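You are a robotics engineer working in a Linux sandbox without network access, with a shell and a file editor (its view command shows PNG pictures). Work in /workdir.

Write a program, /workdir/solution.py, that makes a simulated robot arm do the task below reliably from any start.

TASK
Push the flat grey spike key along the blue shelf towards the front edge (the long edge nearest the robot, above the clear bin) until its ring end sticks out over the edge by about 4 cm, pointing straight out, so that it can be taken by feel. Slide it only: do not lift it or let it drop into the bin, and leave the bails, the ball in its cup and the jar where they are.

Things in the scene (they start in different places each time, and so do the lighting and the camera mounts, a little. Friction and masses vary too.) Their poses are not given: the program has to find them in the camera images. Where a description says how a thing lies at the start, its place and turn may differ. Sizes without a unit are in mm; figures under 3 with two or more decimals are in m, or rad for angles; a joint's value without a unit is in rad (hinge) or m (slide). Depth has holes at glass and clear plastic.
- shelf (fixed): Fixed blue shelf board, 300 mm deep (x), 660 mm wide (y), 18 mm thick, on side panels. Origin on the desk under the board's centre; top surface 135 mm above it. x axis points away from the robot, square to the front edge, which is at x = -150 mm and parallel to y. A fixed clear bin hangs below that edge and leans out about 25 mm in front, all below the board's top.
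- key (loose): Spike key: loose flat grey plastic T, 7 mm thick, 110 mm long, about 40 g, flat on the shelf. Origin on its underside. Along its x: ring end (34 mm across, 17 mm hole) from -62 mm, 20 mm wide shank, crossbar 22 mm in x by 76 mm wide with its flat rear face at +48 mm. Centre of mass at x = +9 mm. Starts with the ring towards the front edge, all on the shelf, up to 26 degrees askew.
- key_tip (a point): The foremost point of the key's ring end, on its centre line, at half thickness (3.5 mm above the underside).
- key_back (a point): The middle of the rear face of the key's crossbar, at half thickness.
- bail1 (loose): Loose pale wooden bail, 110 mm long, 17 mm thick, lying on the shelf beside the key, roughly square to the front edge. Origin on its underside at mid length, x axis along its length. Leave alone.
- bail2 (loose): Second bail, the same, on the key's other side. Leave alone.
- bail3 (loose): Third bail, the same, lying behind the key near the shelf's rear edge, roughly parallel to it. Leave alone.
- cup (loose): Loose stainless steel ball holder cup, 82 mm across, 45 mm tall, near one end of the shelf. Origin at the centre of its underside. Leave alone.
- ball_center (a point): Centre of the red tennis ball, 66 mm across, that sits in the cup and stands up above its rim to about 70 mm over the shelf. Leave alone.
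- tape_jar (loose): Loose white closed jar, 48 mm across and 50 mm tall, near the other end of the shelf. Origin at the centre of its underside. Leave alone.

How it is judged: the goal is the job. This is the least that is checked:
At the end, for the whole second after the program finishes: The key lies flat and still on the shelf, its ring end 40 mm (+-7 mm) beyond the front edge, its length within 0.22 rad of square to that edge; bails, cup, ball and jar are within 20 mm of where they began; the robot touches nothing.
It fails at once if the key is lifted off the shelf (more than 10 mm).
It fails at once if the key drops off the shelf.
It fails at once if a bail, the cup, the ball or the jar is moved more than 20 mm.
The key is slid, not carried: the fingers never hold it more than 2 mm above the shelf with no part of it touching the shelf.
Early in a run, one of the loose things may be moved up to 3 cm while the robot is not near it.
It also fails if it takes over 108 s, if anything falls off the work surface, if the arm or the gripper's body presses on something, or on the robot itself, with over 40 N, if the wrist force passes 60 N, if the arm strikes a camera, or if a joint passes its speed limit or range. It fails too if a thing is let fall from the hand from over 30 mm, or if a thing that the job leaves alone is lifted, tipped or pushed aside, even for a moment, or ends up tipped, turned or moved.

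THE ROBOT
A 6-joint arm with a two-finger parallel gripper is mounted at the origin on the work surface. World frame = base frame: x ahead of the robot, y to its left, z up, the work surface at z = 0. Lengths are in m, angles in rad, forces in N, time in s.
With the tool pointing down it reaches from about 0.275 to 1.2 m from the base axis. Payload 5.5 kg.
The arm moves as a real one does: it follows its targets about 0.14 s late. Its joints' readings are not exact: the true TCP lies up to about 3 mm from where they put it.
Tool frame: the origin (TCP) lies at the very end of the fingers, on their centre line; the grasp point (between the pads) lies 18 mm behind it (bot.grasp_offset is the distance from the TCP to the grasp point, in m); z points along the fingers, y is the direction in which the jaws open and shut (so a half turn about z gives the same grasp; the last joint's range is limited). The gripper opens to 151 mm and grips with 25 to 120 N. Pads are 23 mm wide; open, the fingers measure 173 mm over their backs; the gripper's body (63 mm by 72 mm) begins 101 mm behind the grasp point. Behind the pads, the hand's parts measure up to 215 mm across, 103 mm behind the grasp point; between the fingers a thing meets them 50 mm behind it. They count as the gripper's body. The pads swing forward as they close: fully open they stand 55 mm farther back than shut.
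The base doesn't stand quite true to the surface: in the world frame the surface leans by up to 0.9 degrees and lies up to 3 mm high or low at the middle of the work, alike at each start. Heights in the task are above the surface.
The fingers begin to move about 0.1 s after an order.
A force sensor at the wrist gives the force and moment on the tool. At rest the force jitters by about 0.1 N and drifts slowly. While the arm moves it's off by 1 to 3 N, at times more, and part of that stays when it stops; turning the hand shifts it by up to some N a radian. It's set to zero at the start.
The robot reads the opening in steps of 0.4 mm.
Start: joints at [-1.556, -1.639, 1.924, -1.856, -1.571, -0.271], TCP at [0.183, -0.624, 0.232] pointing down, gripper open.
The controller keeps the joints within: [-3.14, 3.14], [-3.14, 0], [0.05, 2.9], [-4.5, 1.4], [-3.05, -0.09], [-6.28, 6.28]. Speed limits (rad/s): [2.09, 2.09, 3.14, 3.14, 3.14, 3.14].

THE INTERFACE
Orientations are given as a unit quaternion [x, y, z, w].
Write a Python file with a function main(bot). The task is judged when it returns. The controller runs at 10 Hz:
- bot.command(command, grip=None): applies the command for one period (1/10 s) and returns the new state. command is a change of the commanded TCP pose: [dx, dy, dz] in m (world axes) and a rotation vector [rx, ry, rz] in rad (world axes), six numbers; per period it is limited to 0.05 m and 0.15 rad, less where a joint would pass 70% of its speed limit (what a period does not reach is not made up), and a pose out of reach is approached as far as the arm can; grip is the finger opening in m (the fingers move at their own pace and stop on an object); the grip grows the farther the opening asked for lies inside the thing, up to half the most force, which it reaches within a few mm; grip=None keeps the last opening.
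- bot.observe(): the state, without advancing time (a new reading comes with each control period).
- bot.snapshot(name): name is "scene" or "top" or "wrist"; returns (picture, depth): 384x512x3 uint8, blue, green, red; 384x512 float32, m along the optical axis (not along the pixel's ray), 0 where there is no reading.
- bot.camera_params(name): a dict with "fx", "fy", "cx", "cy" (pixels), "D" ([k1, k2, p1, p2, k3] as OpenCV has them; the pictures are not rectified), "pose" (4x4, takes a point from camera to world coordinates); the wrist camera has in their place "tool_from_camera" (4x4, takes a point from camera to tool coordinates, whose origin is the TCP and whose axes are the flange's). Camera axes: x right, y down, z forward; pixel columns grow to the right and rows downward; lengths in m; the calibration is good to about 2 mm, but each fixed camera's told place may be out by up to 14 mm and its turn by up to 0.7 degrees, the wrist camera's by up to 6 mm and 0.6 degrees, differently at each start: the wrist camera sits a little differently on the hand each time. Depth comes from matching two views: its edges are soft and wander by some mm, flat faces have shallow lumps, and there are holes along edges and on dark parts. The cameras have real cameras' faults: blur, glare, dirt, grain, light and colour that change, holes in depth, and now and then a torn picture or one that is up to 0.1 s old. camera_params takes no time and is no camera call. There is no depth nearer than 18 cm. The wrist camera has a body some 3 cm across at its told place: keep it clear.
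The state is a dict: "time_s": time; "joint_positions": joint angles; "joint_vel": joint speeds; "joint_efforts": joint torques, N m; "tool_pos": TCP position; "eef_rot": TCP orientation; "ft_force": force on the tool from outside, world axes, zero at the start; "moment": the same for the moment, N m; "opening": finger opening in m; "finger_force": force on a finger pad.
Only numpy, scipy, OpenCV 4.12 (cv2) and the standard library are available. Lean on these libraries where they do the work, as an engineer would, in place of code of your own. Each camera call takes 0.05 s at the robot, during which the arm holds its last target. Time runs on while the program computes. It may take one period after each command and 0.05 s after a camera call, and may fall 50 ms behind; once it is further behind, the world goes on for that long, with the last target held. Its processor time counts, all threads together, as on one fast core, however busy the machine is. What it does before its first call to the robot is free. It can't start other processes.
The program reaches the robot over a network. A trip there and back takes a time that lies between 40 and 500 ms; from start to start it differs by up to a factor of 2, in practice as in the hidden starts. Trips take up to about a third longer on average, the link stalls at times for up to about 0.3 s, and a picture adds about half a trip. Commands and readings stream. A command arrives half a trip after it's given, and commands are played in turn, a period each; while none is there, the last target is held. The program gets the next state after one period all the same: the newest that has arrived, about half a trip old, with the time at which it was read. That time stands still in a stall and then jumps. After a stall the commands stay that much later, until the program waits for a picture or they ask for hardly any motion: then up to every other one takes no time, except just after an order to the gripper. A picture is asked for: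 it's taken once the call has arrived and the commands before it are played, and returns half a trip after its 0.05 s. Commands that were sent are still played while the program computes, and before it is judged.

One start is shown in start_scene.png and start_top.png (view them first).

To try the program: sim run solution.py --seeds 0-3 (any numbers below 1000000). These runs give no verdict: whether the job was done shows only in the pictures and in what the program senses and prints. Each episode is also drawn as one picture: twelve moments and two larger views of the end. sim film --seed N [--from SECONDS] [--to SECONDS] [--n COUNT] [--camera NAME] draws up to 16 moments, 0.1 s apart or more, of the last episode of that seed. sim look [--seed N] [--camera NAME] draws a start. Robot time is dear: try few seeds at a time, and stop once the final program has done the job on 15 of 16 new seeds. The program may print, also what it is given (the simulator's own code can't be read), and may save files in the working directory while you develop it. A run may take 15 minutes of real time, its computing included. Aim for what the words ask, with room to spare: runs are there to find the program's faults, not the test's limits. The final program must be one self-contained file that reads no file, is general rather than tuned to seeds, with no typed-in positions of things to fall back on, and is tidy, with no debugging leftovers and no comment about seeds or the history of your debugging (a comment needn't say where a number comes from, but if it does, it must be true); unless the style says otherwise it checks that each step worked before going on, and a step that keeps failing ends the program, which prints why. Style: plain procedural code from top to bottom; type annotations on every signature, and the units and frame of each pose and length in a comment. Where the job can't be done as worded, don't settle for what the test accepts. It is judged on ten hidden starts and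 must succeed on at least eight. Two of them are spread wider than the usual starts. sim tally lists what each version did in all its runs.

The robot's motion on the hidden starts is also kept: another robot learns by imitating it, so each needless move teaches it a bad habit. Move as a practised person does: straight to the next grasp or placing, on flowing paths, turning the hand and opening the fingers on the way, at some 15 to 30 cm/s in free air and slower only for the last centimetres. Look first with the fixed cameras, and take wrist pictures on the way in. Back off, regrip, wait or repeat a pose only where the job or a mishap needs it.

View /workdir/start_scene.png

View /workdir/start_top.png

```bash
cd /workdir; ls -la; sim --help; sim run --help; sim look --help; sim film --help; nproc; python3 -V
```

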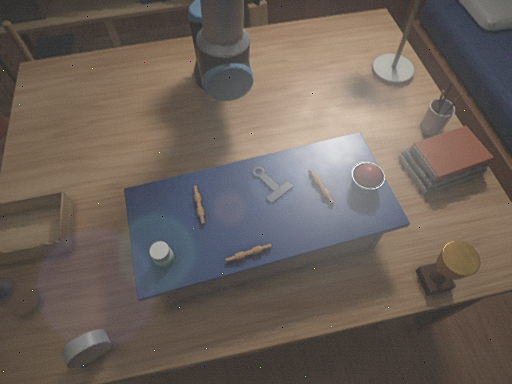

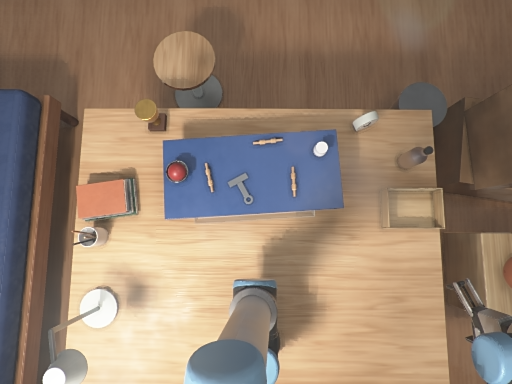

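```text
total 484
drwxr-xr-x  3 agent agent   4096 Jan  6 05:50 .
drwxr-xr-x 23 root  root    4096 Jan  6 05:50 ..
drwxr-xr-x  2 agent agent   4096 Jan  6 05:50 pics
-rw-r--r--  1 agent agent 294231 Jan  1  1970 start_scene.png
-rw-r--r--  1 agent agent 188154 Jan  1  1970 start_top.png
usage: sim [-h] {run,look,film,tally} ...

positional arguments:
  {run,look,film,tally}

options:
  -h, --help            show this help message and exit
usage: sim run [-h] [--seeds SEEDS] [--film] program

positional arguments:
  program

options:
  -h, --help     show this help message and exit
  --seeds SEEDS
  --film
usage: sim look [-h] [--seed SEED] [--camera CAMERA]

options:
  -h, --help       show this help message and exit
  --seed SEED
  --camera CAMERA
usage: sim film [-h] [--seed SEED] [--from START] [--to STOP] [--n N]
                [--camera CAMERA]

options:
  -h, --help       show this help message and exit
  --seed SEED
  --from START
  --to STOP
  --n N
  --camera CAMERA
4
Python 3.13.15
```

```bash
cd /workdir; mkdir -p d; cat > probe.py <<'E'
import numpy as np, pickle, time, os
def main(bot):
    out={'st':bot.observe(),'go':bot.grasp_offset}
    for n in ('top','scene','wrist'):
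        out[n]=(bot.snapshot(n),bot.camera_params(n),bot.snapshot(n))
        print(n,bot.camera_params(n), bot.observe()['time_s'])
    print(out['st'])
    k=len(os.listdir('/workdir/d'))
    pickle.dump(out,open('/workdir/d/p%d_%d.pkl'%(k,int(time.time()*1000)%100000),'wb'))
E
sim run probe.py --seeds 0-3; ls d pics; sim tally
```

```text
seed 0: ran (5.03 s)
  peaks (forces smoothed over 0.04 s; joint_speed as a share of its limit): {'wrist_N': 0.03, 'joint_speed': 0.0}
  printed:
    top {'fx': 313.44800000000004, 'fy': 313.03200000000004, 'cx': 255.484, 'cy': 190.44400000000002, 'D': array([-0.05131,  0.06301, -0.00028,  0.00131, -0.0217 ]), 'pose': array([[-0.01302103, -0.98993318,  0.14093527,  0.43692359],
           [-0.99990002,  0.01211375, -0.00729364, -0.0060962 ],
           [ 0.00551296, -0.14101615, -0.98999195,  1.2540309 ],
           [ 0.        ,  0.        ,  0.        ,  1.        ]])} 1.0583
    scene {'fx': 370.49066666666664, 'fy': 370.3306666666667, 'cx': 255.6653333333333, 'cy': 195.94799999999998, 'D': array([-7.390e-03, -5.318e-02, -5.800e-04,  2.000e-05,  3.621e-02]), 'pose': array([[ 0.17293662,  0.84602753, -0.50431176,  1.08171381],
           [ 0.98491949, -0.14586787,  0.0930385 , -0.0913333 ],
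           [ 0.00515025, -0.51279625, -0.8584949 ,  0.98116127],
           [ 0.        ,  0.        ,  0.        ,  1.        ]])} 2.3083
    wrist {'fx': 314.648, 'fy': 314.264, 'cx': 256.356, 'cy': 191.228, 'D': array([-0.05323,  0.06513, -0.00015,  0.00017, -0.02285]), 'tool_from_camera': array([[-2.47741599e-04, -9.43310797e-01, -3.31910649e-01,
             9.03910407e-02],
           [ 9.99999224e-01, -6.38981776e-04,  1.06961618e-03,
            -4.18075652e-03],
           [-1.22106535e-03, -3.31910127e-01,  9.43310223e-01,
            -2.23745015e-01],
           [ 0.00000000e+00,  0.00000000e+00,  0.00000000e+00,
             1.00000000e+00]])} 3.5417
    {'time_s': 0.0, 'joint_positions': array([-1.55600166, -1.63870074,  1.92420319, -1.85629948, -1.57079783,
           -0.27100448]), 'joint_vel': array([ 0.00119925, -0.00075548, -0.00297138, -0.00067251, -0.00231079,
           -0.00036373]), 'joint_efforts': array([ 3.18264819e-02, -4.09489241e+01, -4.70943444e+01, -4.52492404e+00,
            9.79334053e-03,  2.67755778e-03]), 'tool_pos': array([ 0.18324582, -0.62365022,  0.23200914]), 'eef_rot': array([ 8.00601110e-01, -5.99197683e-01, -3.80639680e-07,  7.36061065e-07]), 'ft_force': array([0., 0., 0.]), 'moment': array([-3.49251385e-05, -4.91407856e-04,  2.97257723e-04]), 'finger_force': 0.0, 'opening': 0.150722}
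seed 1: ran (5.46 s)
  peaks (forces smoothed over 0.04 s; joint_speed as a share of its limit): {'wrist_N': 0.03, 'joint_speed': 0.0}
  printed:
    top {'fx': 313.44800000000004, 'fy': 313.03200000000004, 'cx': 255.484, 'cy': 190.44400000000002, 'D': array([-0.05131,  0.06301, -0.00028,  0.00131, -0.0217 ]), 'pose': array([[-0.01968019, -0.98841269,  0.15050929,  0.40947852],
           [-0.99979508,  0.02016978,  0.00172682,  0.00755931],
           [-0.00474255, -0.15044447, -0.98860709,  1.26859559],
           [ 0.        ,  0.        ,  0.        ,  1.        ]])} 1.175
    scene {'fx': 370.49066666666664, 'fy': 370.3306666666667, 'cx': 255.6653333333333, 'cy': 195.94799999999998, 'D': array([-7.390e-03, -5.318e-02, -5.800e-04,  2.000e-05,  3.621e-02]), 'pose': array([[ 0.22347478,  0.82807975, -0.51414294,  1.08810903],
           [ 0.97468817, -0.18634575,  0.12352418, -0.11060852],
           [ 0.00647952, -0.52873358, -0.84876311,  0.93522706],
           [ 0.        ,  0.        ,  0.        ,  1.        ]])} 2.55
    wrist {'fx': 314.648, 'fy': 314.264, 'cx': 256.356, 'cy': 191.228, 'D': array([-0.05323,  0.06513, -0.00015,  0.00017, -0.02285]), 'tool_from_camera': array([[-2.47741599e-04, -9.43310797e-01, -3.31910649e-01,
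             9.03908328e-02],
           [ 9.99999224e-01, -6.38981776e-04,  1.06961618e-03,
            -4.17730073e-03],
           [-1.22106535e-03, -3.31910127e-01,  9.43310223e-01,
            -2.23746718e-01],
           [ 0.00000000e+00,  0.00000000e+00,  0.00000000e+00,
             1.00000000e+00]])} 3.9333
    {'time_s': 0.0, 'joint_positions': array([-1.5559996 , -1.63869885,  1.92420032, -1.85630153, -1.57079725,
           -0.27099904]), 'joint_vel': array([-0.00055678,  0.00048241, -0.00259685,  0.00027867,  0.00257572,
            0.00185199]), 'joint_efforts': array([ 3.32757104e-02, -4.09576875e+01, -4.70910367e+01, -4.52393157e+00,
            1.71782863e-02,  6.22777120e-03]), 'tool_pos': array([ 0.18324737, -0.62365236,  0.23201012]), 'eef_rot': array([ 8.00600096e-01, -5.99199037e-01,  7.75199570e-07,  1.75820161e-06]), 'ft_force': array([0., 0., 0.]), 'moment': array([0.0056957 , 0.00379691, 0.0021462 ]), 'finger_force': 0.0, 'opening': 0.150722}
seed 2: ran (4.03 s)
  peaks (forces smoothed over 0.04 s; joint_speed as a share of its limit): {'wrist_N': 0.03, 'joint_speed': 0.0}
  printed:
    top {'fx': 313.44800000000004, 'fy': 313.03200000000004, 'cx': 255.484, 'cy': 190.44400000000002, 'D': array([-0.05131,  0.06301, -0.00028,  0.00131, -0.0217 ]), 'pose': array([[ 0.0130933 , -0.98871691,  0.14922281,  0.4278774 ],
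           [-0.99948639, -0.01730656, -0.02697117,  0.02075019],
           [ 0.02924938, -0.14879303, -0.98843569,  1.2828427 ],
           [ 0.        ,  0.        ,  0.        ,  1.        ]])} 0.775
    scene {'fx': 370.49066666666664, 'fy': 370.3306666666667, 'cx': 255.6653333333333, 'cy': 195.94799999999998, 'D': array([-7.390e-03, -5.318e-02, -5.800e-04,  2.000e-05,  3.621e-02]), 'pose': array([[ 0.15571769,  0.84644609, -0.50919644,  1.09852645],
           [ 0.98777096, -0.1374905 ,  0.07351803, -0.07882609],
           [-0.00778063, -0.51441752, -0.85750457,  0.95899607],
           [ 0.        ,  0.        ,  0.        ,  1.        ]])} 1.6917
    wrist {'fx': 314.648, 'fy': 314.264, 'cx': 256.356, 'cy': 191.228, 'D': array([-0.05323,  0.06513, -0.00015,  0.00017, -0.02285]), 'tool_from_camera': array([[-2.47741599e-04, -9.43310797e-01, -3.31910649e-01,
             9.03907772e-02],
           [ 9.99999224e-01, -6.38981776e-04,  1.06961618e-03,
            -4.17649664e-03],
           [-1.22106535e-03, -3.31910127e-01,  9.43310223e-01,
            -2.23747117e-01],
           [ 0.00000000e+00,  0.00000000e+00,  0.00000000e+00,
             1.00000000e+00]])} 2.6
    {'time_s': 0.0, 'joint_positions': array([-1.55599683, -1.63869878,  1.92420164, -1.85629967, -1.57079949,
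           -0.27099739]), 'joint_vel': array([-0.00087345, -0.00110305,  0.00118644,  0.00130057,  0.00134527,
           -0.00223094]), 'joint_efforts': array([ 3.18504899e-02, -4.09635784e+01, -4.70946055e+01, -4.52505727e+00,
            1.03997437e-02, -4.80961654e-03]), 'tool_pos': array([ 0.18324818, -0.62365039,  0.23200897]), 'eef_rot': array([ 8.00600431e-01, -5.99198589e-01, -1.10300254e-06,  1.15587903e-06]), 'ft_force': array([0., 0., 0.]), 'moment': array([-8.74354031e-05,  8.27460261e-04,  6.23982365e-04]), 'finger_force': 0.0, 'opening': 0.150722}
seed 3: ran (5.26 s)
  peaks (forces smoothed over 0.04 s; joint_speed as a share of its limit): {'wrist_N': 0.03, 'joint_speed': 0.0}
  printed:
    top {'fx': 313.44800000000004, 'fy': 313.03200000000004, 'cx': 255.484, 'cy': 190.44400000000002, 'D': array([-0.05131,  0.06301, -0.00028,  0.00131, -0.0217 ]), 'pose': array([[ 0.02359051, -0.99301534,  0.11560282,  0.43997846],
           [-0.99972086, -0.02358289,  0.00143384,  0.00444686],
           [ 0.00130243, -0.11560438, -0.99329448,  1.2821727 ],
           [ 0.        ,  0.        ,  0.        ,  1.        ]])} 1.1083
    scene {'fx': 370.49066666666664, 'fy': 370.3306666666667, 'cx': 255.6653333333333, 'cy': 195.94799999999998, 'D': array([-7.390e-03, -5.318e-02, -5.800e-04,  2.000e-05,  3.621e-02]), 'pose': array([[ 0.17320857,  0.84476594, -0.50632923,  1.10034758],
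           [ 0.98483392, -0.15380279,  0.08029227, -0.09245195],
           [-0.01004667, -0.51255751, -0.85859412,  0.96091443],
           [ 0.        ,  0.        ,  0.        ,  1.        ]])} 2.4417
    wrist {'fx': 314.648, 'fy': 314.264, 'cx': 256.356, 'cy': 191.228, 'D': array([-0.05323,  0.06513, -0.00015,  0.00017, -0.02285]), 'tool_from_camera': array([[-2.47741599e-04, -9.43310797e-01, -3.31910649e-01,
             9.03900634e-02],
           [ 9.99999224e-01, -6.38981776e-04,  1.06961618e-03,
            -4.17975829e-03],
           [-1.22106535e-03, -3.31910127e-01,  9.43310223e-01,
            -2.23746338e-01],
           [ 0.00000000e+00,  0.00000000e+00,  0.00000000e+00,
             1.00000000e+00]])} 3.7583
    {'time_s': 0.0, 'joint_positions': array([-1.55599883, -1.63869915,  1.92419959, -1.8562999 , -1.57079448,
           -0.27100012]), 'joint_vel': array([-0.00129165,  0.00130354, -0.00015049,  0.00180606, -0.00069507,
           -0.00163461]), 'joint_efforts': array([ 2.62570577e-02, -4.09734758e+01, -4.70961111e+01, -4.51755962e+00,
            1.35533705e-02, -9.54016906e-04]), 'tool_pos': array([ 0.18324895, -0.62365195,  0.2320106 ]), 'eef_rot': array([ 8.00600653e-01, -5.99198294e-01,  1.69049431e-06,  6.78759413e-07]), 'ft_force': array([0., 0., 0.]), 'moment': array([-0.00448391,  0.0007023 ,  0.00341819]), 'finger_force': 0.0, 'opening': 0.150722}
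4 run
d:
p0_66348.pkl
p1_66608.pkl
p2_66790.pkl
p3_67084.pkl

pics:
version 1, probe.py: 4 runs, on seeds 0-3; peak wrist force 0 N, highest fall 0 mm, largest shift of a thing to be left alone 0 mm
The program as it stands hasn't run.
```

```bash
cd /workdir; cat > v.py <<'E'
import pickle,glob,cv2,numpy as np
rows=[]
for f in sorted(glob.glob('d/p*.pkl')):
    o=pickle.load(open(f,'rb')); print(o['go'])
    r=[]
    for n in('top','scene'):
        im,d=o[n][0]; p=o[n][1]
        K=np.array([[p['fx'],0,p['cx']],[0,p['fy'],p['cy']],[0,0,1]])
        # ortho at z=.135
        xs=np.arange(.85,.35,-.001); ys=np.arange(.45,-.4,-.001)
        Y,X=np.meshgrid(ys,xs); P=np.stack([X,Y,X*0+.135],-1).reshape(-1,3)
        T=np.linalg.inv(p['pose']); C=P@T[:3,:3].T+T[:3,3]
        uv=cv2.projectPoints(C,np.zeros(3),np.zeros(3),K,p['D'])[0].reshape(*X.shape,2).astype('f4')
        r.append(cv2.remap(im,uv[...,0],uv[...,1],cv2.INTER_CUBIC))
    rows.append(np.hstack(r))
cv2.imwrite('a.png',np.vstack(rows))
o=pickle.load(open(sorted(glob.glob('d/p*.pkl'))[0],'rb'))
r=[]
for n in('top','scene','wrist'):
    im,d=o[n][0]
    lo,hi=np.percentile(d[d>0],[2,70]);
    r.append(np.vstack([im,cv2.applyColorMap(np.clip((d-lo)/(hi-lo)*255,0,255).astype('u1'),cv2.COLORMAP_TURBO)]))
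cv2.imwrite('b.png',np.hstack(r))
E
python3 v.py
```

View /workdir/a.png

View /workdir/b.png

```text
0.018
0.018
0.018
0.018
```

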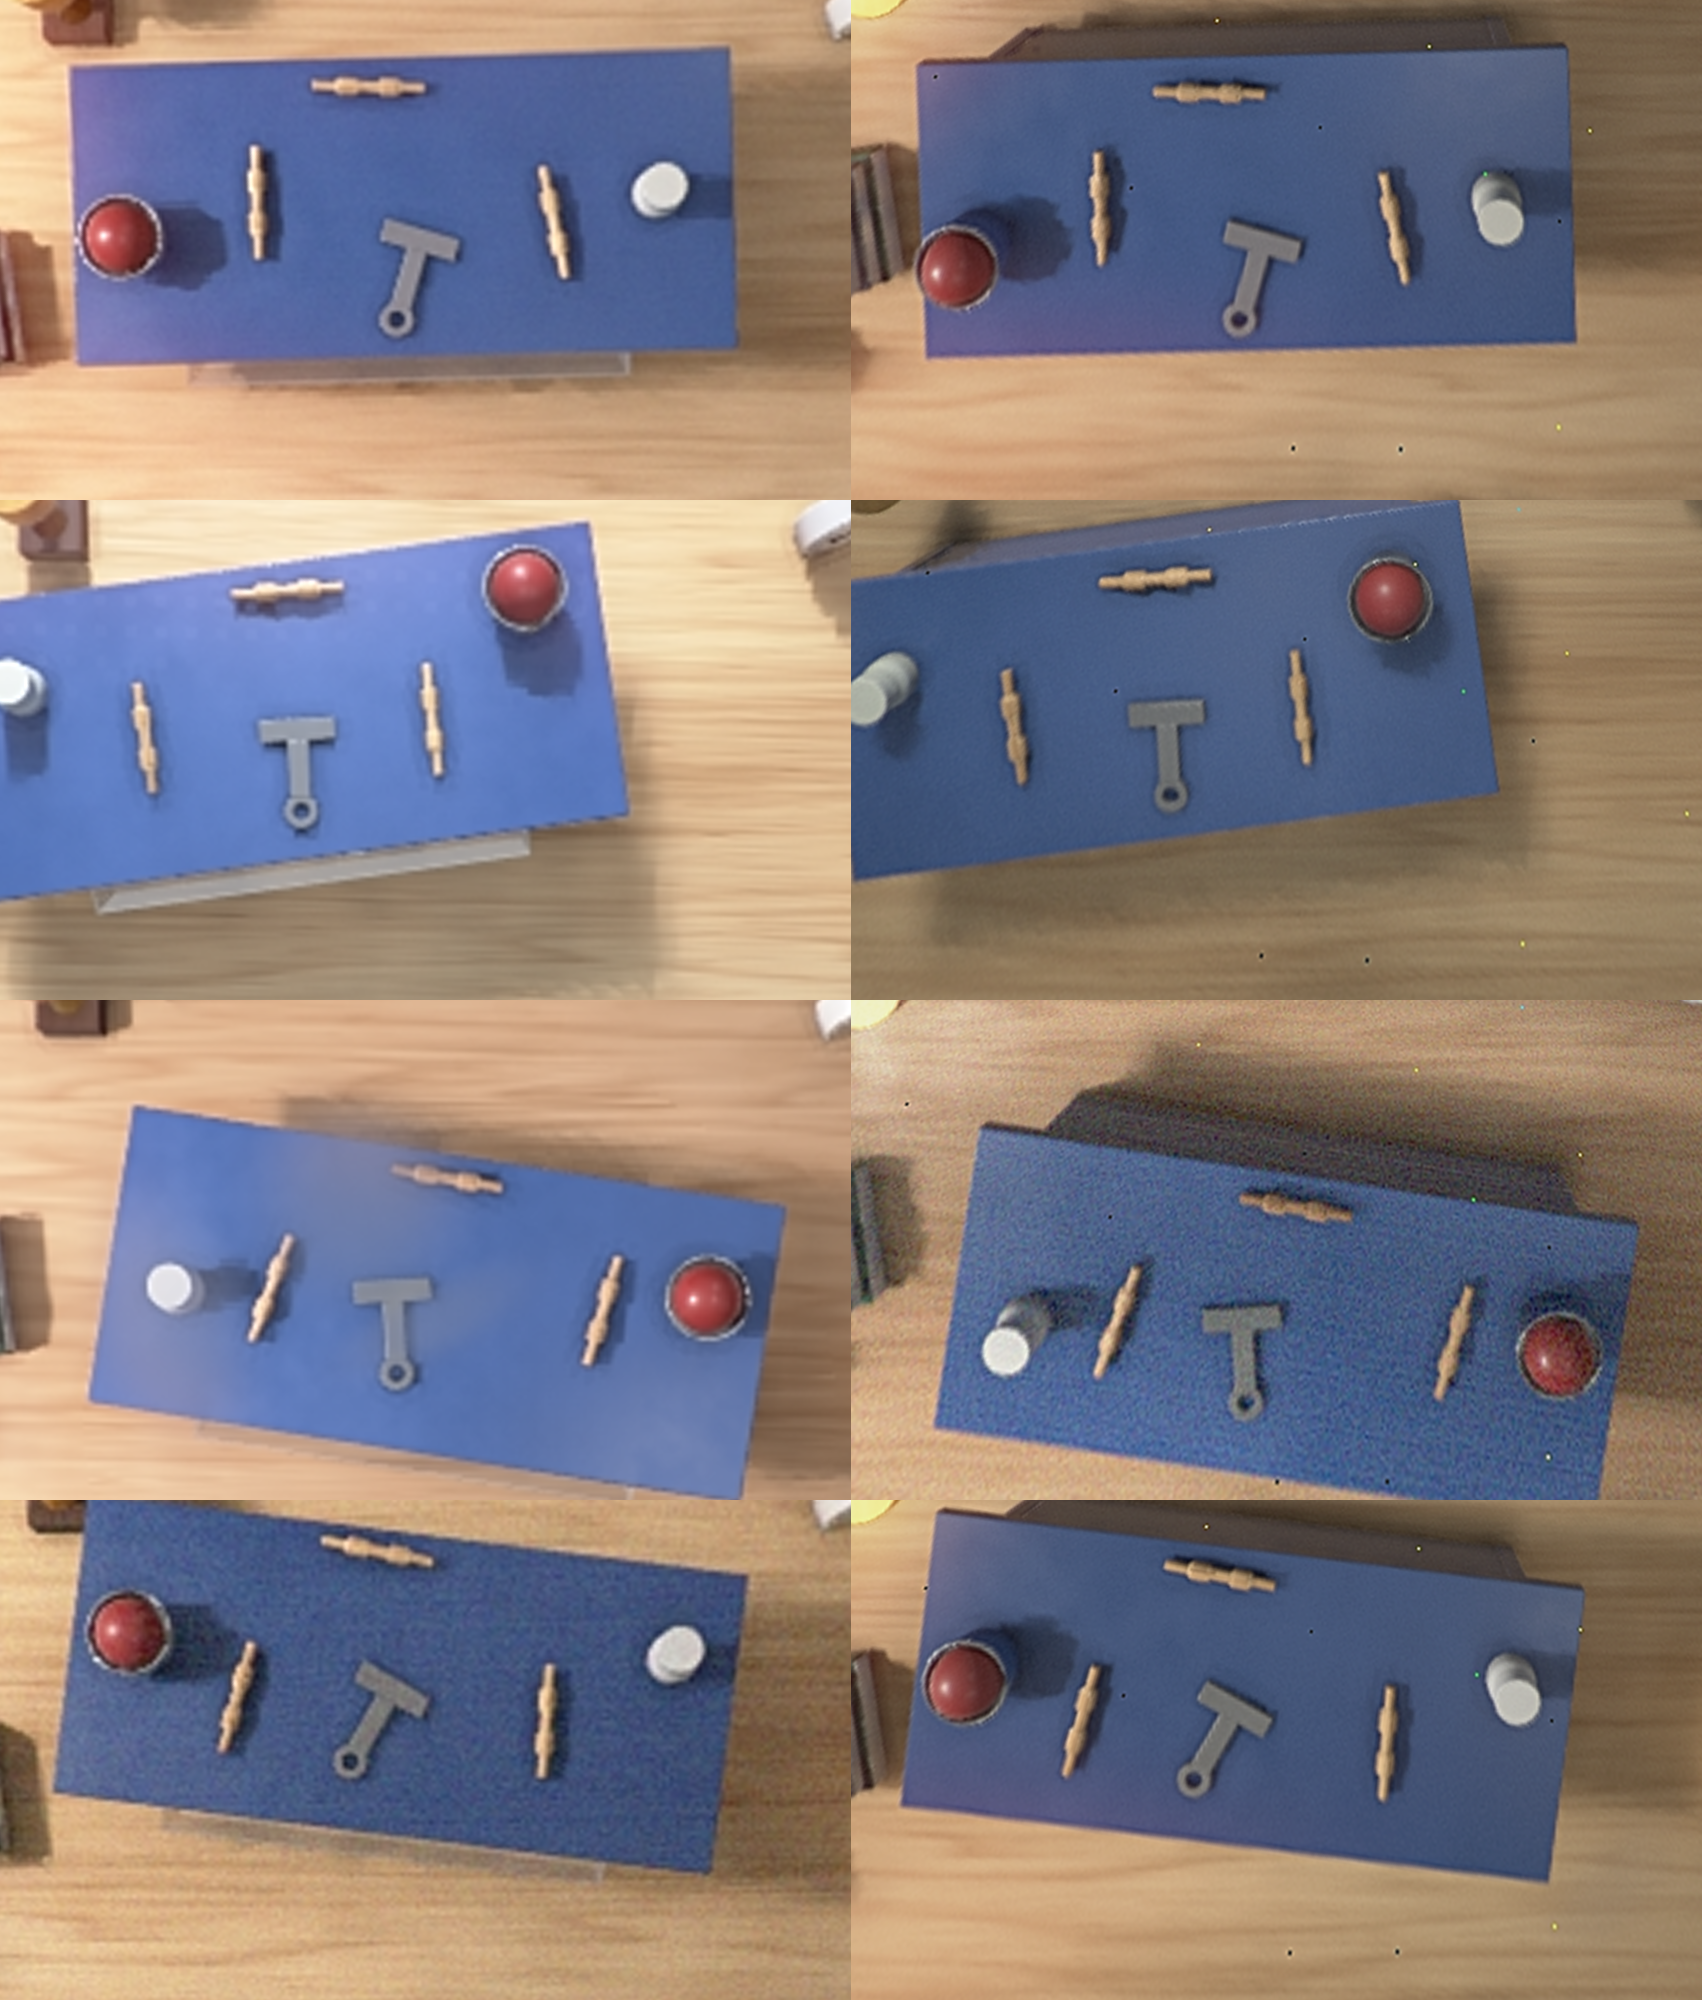

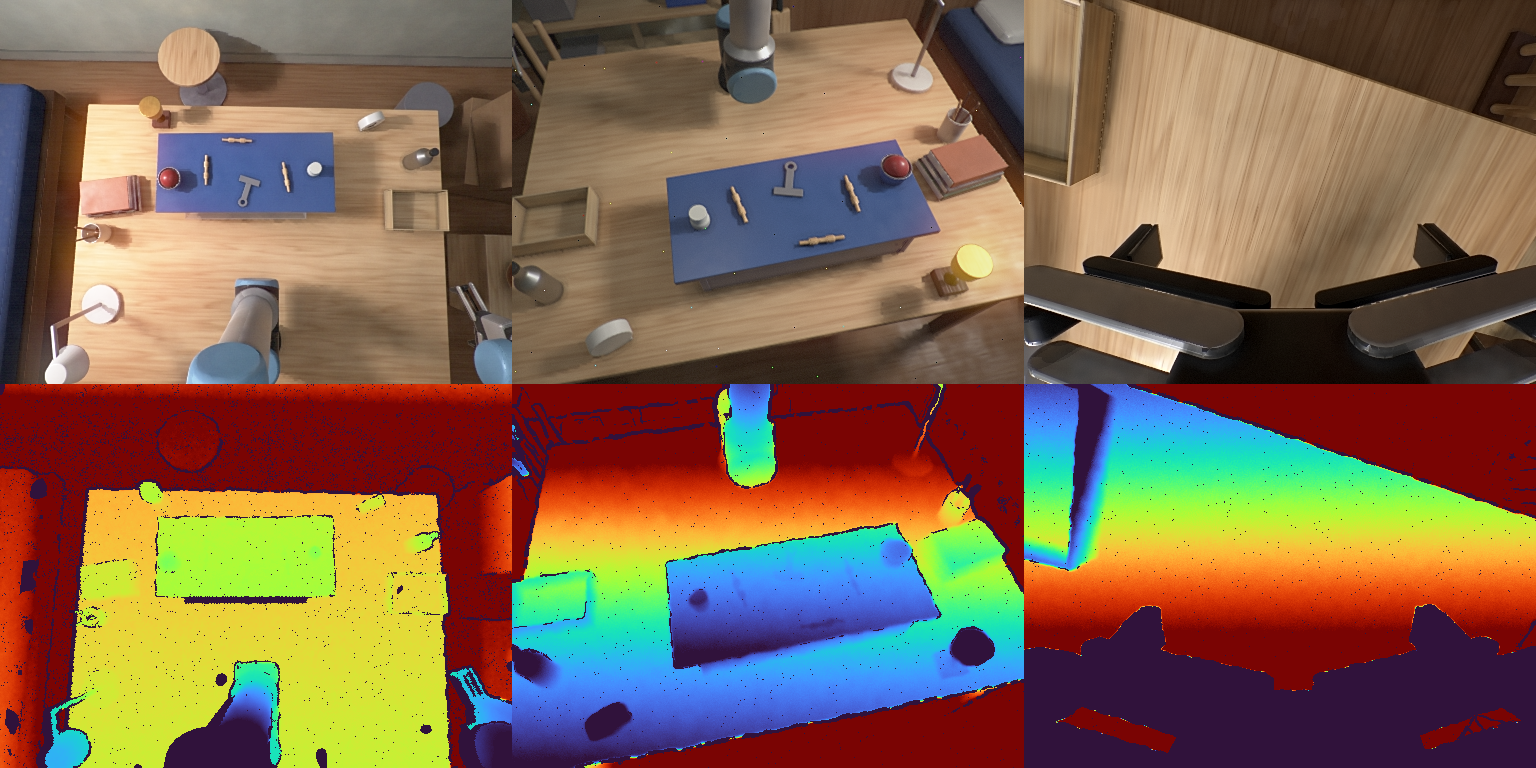

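```bash
cd /workdir; cat > per.py <<'E'
from typing import Any, NamedTuple

import cv2
import numpy as np
from scipy import ndimage
from scipy.optimize import least_squares
from scipy.spatial.transform import Rotation

SHELF_HEIGHT = 0.135
SHELF_SIZE = (0.300, 0.660)
BOARD_THICKNESS = 0.018
KEY_THICKNESS = 0.007
KEY_TIP, KEY_COM, BAR_FRONT, KEY_BACK = -0.062, 0.009, 0.026, 0.048
RING_RADIUS, HOLE_RADIUS, SHANK_HALF, BAR_HALF = 0.017, 0.0085, 0.010, 0.038
RING_CENTRE = KEY_TIP + RING_RADIUS


class StepFailed(Exception):
    """A step did not work; the message says why."""


class View(NamedTuple):
    blue: np.ndarray
    matrix: np.ndarray
    distortion: np.ndarray
    pose: np.ndarray
    plane: np.ndarray
    board: np.ndarray


def turn(angle: float) -> np.ndarray:
    return np.array([[np.cos(angle), -np.sin(angle)], [np.sin(angle), np.cos(angle)]])


def to_world(pose: np.ndarray, points: np.ndarray) -> np.ndarray:
    return np.asarray(points) @ turn(pose[2]).T + pose[:2]


def to_local(pose: np.ndarray, points: np.ndarray) -> np.ndarray:
    return (np.asarray(points) - pose[:2]) @ turn(pose[2])


def height(plane: np.ndarray, xy: np.ndarray) -> np.ndarray:
    return xy @ plane[:2] + plane[2]


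def make_view(picture, depth, params, pose) -> View:
    matrix = np.array([[params["fx"], 0, params["cx"]], [0, params["fy"], params["cy"]], [0, 0, 1]])
    distortion = np.asarray(params["D"], float)
    colour = cv2.GaussianBlur(picture.astype(np.float32), (0, 0), 0.7)
    blue = (colour[..., 0] - colour[..., 2]) / (colour[..., 0] + colour[..., 2] + 10)
    rows, cols = np.mgrid[0:depth.shape[0]:3, 0:depth.shape[1]:3]
    pixels = np.stack([cols, rows], -1).astype(np.float32).reshape(-1, 1, 2)
    rays = cv2.undistortPoints(pixels, matrix, distortion).reshape(*rows.shape, 2)
    ranges = depth[rows, cols]
    points = (np.dstack([rays, np.ones(rows.shape)]) * ranges[..., None]) @ pose[:3, :3].T + pose[:3, 3]
    level = (ranges > 0) & (abs(points[..., 2] - SHELF_HEIGHT) < 0.035)
    labels, count = ndimage.label(level)
    votes = np.bincount(labels[level & (blue[rows, cols] > 0.08)], minlength=count + 1)
    if votes.max() < 300:
        raise StepFailed("the shelf is not in the picture")
    patch = labels == votes.argmax()
    board = points[patch & (blue[rows, cols] > 0.08)]
    terms = np.column_stack([board[:, :2], np.ones(len(board))])
    keep = np.ones(len(board), bool)
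    for _ in range(4):
        plane = np.linalg.lstsq(terms[keep], board[keep, 2], rcond=None)[0]
        miss = abs(terms @ plane - board[:, 2])
        keep = miss < 3.5 * np.median(miss)
    return View(blue, matrix, distortion, pose, plane, points[patch][:, :2])


def sample(view: View, xy: np.ndarray, above) -> np.ndarray:
    points = np.dstack([xy, height(view.plane, xy) + above])
    local = (points - view.pose[:3, 3]) @ view.pose[:3, :3]
    x, y = local[..., 0] / local[..., 2], local[..., 1] / local[..., 2]
    k1, k2, p1, p2, k3 = view.distortion
    r2 = np.minimum(x * x + y * y, 1.5)
    gain = 1 + r2 * (k1 + r2 * (k2 + r2 * k3))
    u = (x * gain + 2 * p1 * x * y + p2 * (r2 + 2 * x * x)) * view.matrix[0, 0] + view.matrix[0, 2]
    v = (y * gain + p1 * (r2 + 2 * y * y) + 2 * p2 * x * y) * view.matrix[1, 1] + view.matrix[1, 2]
    return ndimage.map_coordinates(view.blue, [v, u], order=1, cval=np.nan)


def grid(xs, ys):
    return np.stack(np.meshgrid(xs, ys, indexing="ij"), -1)


def find_borders(view, points, normals, above, reach):
    step = 0.0005
    offsets = np.arange(-reach - 0.003, reach + 0.003 + step / 2, step)
    profiles = sample(view, points[:, None] + offsets[:, None] * normals[:, None], above[:, None])
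    rise = np.nan_to_num(ndimage.gaussian_filter1d(profiles, 2.5, axis=1, order=1, mode="nearest"))
    best = rise[:, 6:-6].argmax(1) + 6
    window = best[:, None] + np.arange(-4, 5)
    weights = np.maximum(np.take_along_axis(rise, window, 1), 1e-9) ** 2
    shift = (offsets[window] * weights).sum(1) / weights.sum(1)
    strength = rise.max(1)
    clear = rise[np.arange(len(rise)), best] > max(0.35 * np.percentile(strength, 80), 0.002)
    return points + shift[:, None] * normals, clear


def guess_edge(view):
    corners = cv2.boxPoints(cv2.minAreaRect(view.board.astype(np.float32))).astype(float)
    sides = corners[1:3] - corners[:2]
    lengths = np.linalg.norm(sides, axis=1)
    if abs(np.sort(lengths) - SHELF_SIZE).max() > 0.05:
        raise StepFailed("the blue board in the picture is not the size of the shelf")
    inward = sides[lengths.argmin()] / lengths.min()
    centre = corners.mean(0)
    inward *= np.sign(inward @ centre)
    return np.array([*(centre - inward * lengths.min() / 2), np.arctan2(inward[1], inward[0])])


def fit_edge(view, edge, half_length):
    along = np.linspace(-half_length, half_length, 120)
    for reach in (0.035, 0.005):
        drop = -BOARD_THICKNESS if to_local(edge, view.pose[:2, 3])[0] < 0 else 0.0
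        points = to_world(edge, np.column_stack([0 * along, along]))
        normals = np.tile(turn(edge[2])[:, 0], (len(along), 1))
        found, clear = find_borders(view, points, normals, np.full(len(along), drop), reach)
        if clear.sum() < 25:
            raise StepFailed("the shelf's front edge is not in the picture")
        x, y = to_local(edge, found[clear]).T
        fit = least_squares(lambda p: p[0] + p[1] * y - x, [np.median(x), 0.0], loss="cauchy", f_scale=0.001)
        edge = np.array([*to_world(edge, [fit.x[0], 0.0]), edge[2] - np.arctan(fit.x[1])])
    print('  edge',(abs(fit.fun) < 0.002).sum(), np.median(abs(fit.fun)))
    if (abs(fit.fun) < 0.002).sum() < 25:
        raise StepFailed("the shelf's front edge is not straight in the picture")
    return edge


def key_shape(points):
    x, y = points[..., 0], abs(points[..., 1])
    ring = np.hypot(x - RING_CENTRE, y)
    shank = (x > RING_CENTRE) & (x < KEY_BACK) & (y < SHANK_HALF)
    bar = (x > BAR_FRONT) & (x < KEY_BACK) & (y < BAR_HALF)
    return ((ring < RING_RADIUS) | shank | bar) & (ring > HOLE_RADIUS)


def search_key(view, edge, half_width):
    cell = 0.002
    xs, ys = np.arange(-0.09, 0.29, cell), np.arange(-half_width, half_width, cell)
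    cells = grid(xs, ys)
    blue = sample(view, to_world(edge, cells), KEY_THICKNESS)
    usable = np.isfinite(blue) & (cells[..., 0] > 0.004)
    shelf_blue = np.median(blue[usable])
    image = np.where(usable, np.clip(1 - blue / shelf_blue, -0.3, 0.9), 0).astype(np.float32)
    span = np.arange(-36, 37) * cell
    best = (-1.0, None)
    for angle in np.radians(np.arange(-48, 49, 6)):
        template = key_shape(grid(span, span) @ turn(angle)).astype(np.float32)
        scores = cv2.matchTemplate(image, template, cv2.TM_CCOEFF_NORMED)
        _, score, _, (col, row) = cv2.minMaxLoc(scores)
        if score > best[0]:
            best = (score, np.array([*to_world(edge, cells[row + 36, col + 36]), edge[2] + angle]))
    print('  score',best[0])
    return best[1]


def key_outline():
    points, normals = [], []
    for side in (-1, 1):
        for start, end, normal in (
            ((-0.027, SHANK_HALF), (BAR_FRONT - 0.004, SHANK_HALF), (0, 1)),
            ((BAR_FRONT, SHANK_HALF + 0.004), (BAR_FRONT, BAR_HALF - 0.003), (-1, 0)),
            ((BAR_FRONT + 0.003, BAR_HALF), (KEY_BACK - 0.003, BAR_HALF), (0, 1)),
            ((KEY_BACK, 0.001), (KEY_BACK, BAR_HALF - 0.003), (1, 0)),
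        ):
            count = round(np.linalg.norm(np.subtract(end, start)) / 0.002)
            points += list(np.linspace(start, end, count) * (1, side))
            normals += [np.multiply(normal, (1, side))] * count
    for angle in np.linspace(1.0, 2 * np.pi - 1.0, 36):
        normals.append(turn(angle)[:, 0])
        points.append(normals[-1] * RING_RADIUS + (RING_CENTRE, 0))
    return np.array(points), np.array(normals, float)


def fit_key(view, key, edge):
    outline, outward = key_outline()
    for reach in (0.007, 0.004, 0.003):
        points, normals = to_world(key, outline), outward @ turn(key[2]).T
        facing = ((view.pose[:2, 3] - points) * normals).sum(1) > 0
        found, clear = find_borders(view, points, normals, np.where(facing, 0.0, KEY_THICKNESS), reach)
        on_shelf = to_local(edge, points)[:, 0] > 0.006
        use = clear & on_shelf
        if use.sum() < 40:
            raise StepFailed("the key is not in the picture")
        fit = least_squares(lambda p: ((to_local(p[:3], found[use]) - outline[use]) * outward[use]).sum(1) - p[3],
                            [*key, 0.0], loss="cauchy", f_scale=0.001)
        key = fit.x[:3]
    share = (abs(fit.fun) < 0.0015).sum() / on_shelf.sum()
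    print('  key share',share,np.median(abs(fit.fun)),'grow',fit.x[3])
    if share < 0.5:
        raise StepFailed("the key's outline does not fit the picture")
    return key

def placing(key, edge):
    return -to_local(edge, to_world(key, [KEY_TIP, 0.0]))[0], key[2]-edge[2]
E
cat > t.py <<'E'
from per import *
import pickle,glob,time
for f in sorted(glob.glob('d/p*.pkl')):
    o=pickle.load(open(f,'rb'))
    for n in('top','scene'):
      for k in (0,2):
        t=time.process_time()
        v=make_view(*o[n][k],o[n][1],o[n][1]['pose']); e0=guess_edge(v); e=fit_edge(v,e0,.3); k0=search_key(v,e,.3); key=fit_key(v,k0,e)
        print(n,np.round(e0,3),np.round(e,4),np.round(key,4),np.round(placing(key,e),4),np.round(v.plane[:2],4),round(height(v.plane,key[:2]),4),round(time.process_time()-t,3))
E
python3 t.py
```

```text
  edge 120 2.1306437275713986e-05
  score 0.9019409418106079
  key share 0.987012987012987 0.00042481127349889734 grow 0.0011178303859046231
top [0.5   0.043 0.025] [0.4952 0.0432 0.0229] [ 0.5733  0.0403 -0.2798] [-0.0188 -0.3027] [ 0.0002 -0.0132] 0.1412 0.086
  edge 120 2.706843028910338e-05
  score 0.9054145216941833
  key share 0.9805194805194806 0.0004254240291950561 grow 0.0010975788919540634
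top [0.492 0.042 0.049] [0.4952 0.0422 0.0229] [ 0.5732  0.0403 -0.2804] [-0.0188 -0.3033] [ 0.0009 -0.0118] 0.1412 0.074
  edge 120 0.00041884341313099574
  score 0.8551771640777588
  key share 0.8506493506493507 0.0009226077664587738 grow 0.0003813519299280576
scene [0.478 0.054 0.032] [0.4944 0.0547 0.03  ] [ 0.5705  0.05   -0.2774] [-0.0168 -0.3074] [ 0.0068 -0.0092] 0.1263 0.086
  edge 120 0.00043456497818955976
  score 0.8547425866127014
  key share 0.8116883116883117 0.0008510080229058176 grow 0.00033183548961677794
scene [0.477 0.056 0.021] [0.4941 0.0561 0.0298] [ 0.5704  0.0502 -0.2759] [-0.0169 -0.3057] [ 0.0081 -0.0089] 0.1261 0.086
  edge 120 0.0004958614610788773
  score 0.9071940183639526
  key share 0.9935064935064936 0.00034824569982874753 grow 0.0001912740186242809
top [0.491 0.152 0.137] [0.493  0.1526 0.135 ] [0.5848 0.1525 0.0534] [-0.0292 -0.0815] [0.0033 0.0056] 0.1247 0.072
  edge 120 0.0005027148841502448
  score 0.908202052116394
  key share 0.987012987012987 0.00034308741617131107 grow 0.00021133229604034795
top [0.491 0.15  0.131] [0.4933 0.1498 0.135 ] [0.5848 0.1525 0.0546] [-0.0292 -0.0804] [-0.0017  0.0066] 0.1247 0.072
  edge 120 0.00037322865995478827
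  score 0.915308952331543
  key share 1.0 0.00029483154788348387 grow -0.00019036702278887882
scene [0.494 0.135 0.136] [0.5071 0.1364 0.1347] [0.5987 0.1337 0.0549] [-0.0286 -0.0799] [0.0049 0.0019] 0.1285 0.075
  edge 120 0.000436377673605517
  score 0.9162781238555908
  key share 1.0 0.000263023908680397 grow -0.00021629499831986236
scene [0.49  0.135 0.135] [0.507  0.1371 0.1349] [0.5987 0.1337 0.0549] [-0.0286 -0.08  ] [0.005  0.0017] 0.1286 0.075
  edge 120 0.00044916498358399783
  score 0.8402098417282104
  key share 1.0 0.00040588463261566706 grow 0.00042375270393802035
top [ 0.398  0.034 -0.157] [ 0.3983  0.0335 -0.1545] [0.5221 0.0558 0.0593] [-0.0583  0.2137] [-0.0024 -0.0013] 0.1365 0.08
  edge 120 0.00044295488847787825
  score 0.8388824462890625
  key share 1.0 0.00042969984034274767 grow 0.0004272613844110937
top [ 0.396  0.035 -0.158] [ 0.3986  0.0349 -0.1546] [0.5221 0.0558 0.0582] [-0.0582  0.2128] [-0.0001 -0.0019] 0.1367 0.079
  edge 111 0.0005169415589535066
  score 0.9080142378807068
  key share 0.8961038961038961 0.0009255362920415205 grow 6.60682830738116e-05
scene [ 0.361  0.036 -0.124] [ 0.3834  0.0332 -0.1526] [0.5035 0.055  0.0516] [-0.0547  0.2042] [-0.0061  0.0039] 0.1454 0.087
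  edge 108 0.0005911177282549709
  score 0.901512622833252
  key share 0.8376623376623377 0.0009169887782554325 grow 3.448561241752752e-05
scene [ 0.354  0.045 -0.175] [ 0.3843  0.0396 -0.153 ] [0.5036 0.0551 0.0542] [-0.0548  0.2072] [-0.006   0.0034] 0.1454 0.046
  edge 120 0.00045598217167869704
  score 0.8983575701713562
  key share 0.9805194805194806 0.0003444250773205896 grow 0.001166025902071169
top [ 0.516  0.074 -0.127] [ 0.5197  0.0733 -0.1243] [ 0.6265  0.0765 -0.5293] [-0.0485 -0.4051] [ 0.0068 -0.0007] 0.1418 0.089
  edge 120 0.00044795376083600944
  score 0.8959907293319702
  key share 0.9935064935064936 0.0004230979617688723 grow 0.0010499948466416776
top [ 0.516  0.071 -0.125] [ 0.5194  0.0708 -0.1244] [ 0.6266  0.0764 -0.528 ] [-0.0486 -0.4037] [ 0.0116 -0.002 ] 0.1416 0.082
  edge 120 0.0004505650297883762
  score 0.8950645923614502
  key share 0.7987012987012987 0.0007719589351931726 grow 0.00022863562371056774
scene [ 0.482  0.081 -0.117] [ 0.503   0.0787 -0.1222] [ 0.608   0.0852 -0.5228] [-0.0464 -0.4006] [0.003  0.0075] 0.1285 0.091
  edge 120 0.00045009812957651376
  score 0.8920673727989197
  key share 0.8246753246753247 0.0008181989860610465 grow 0.00021359177160542924
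scene [ 0.48   0.081 -0.117] [ 0.503   0.0783 -0.1226] [ 0.6082  0.0852 -0.5225] [-0.0464 -0.3999] [0.0039 0.0077] 0.1286 0.09
```

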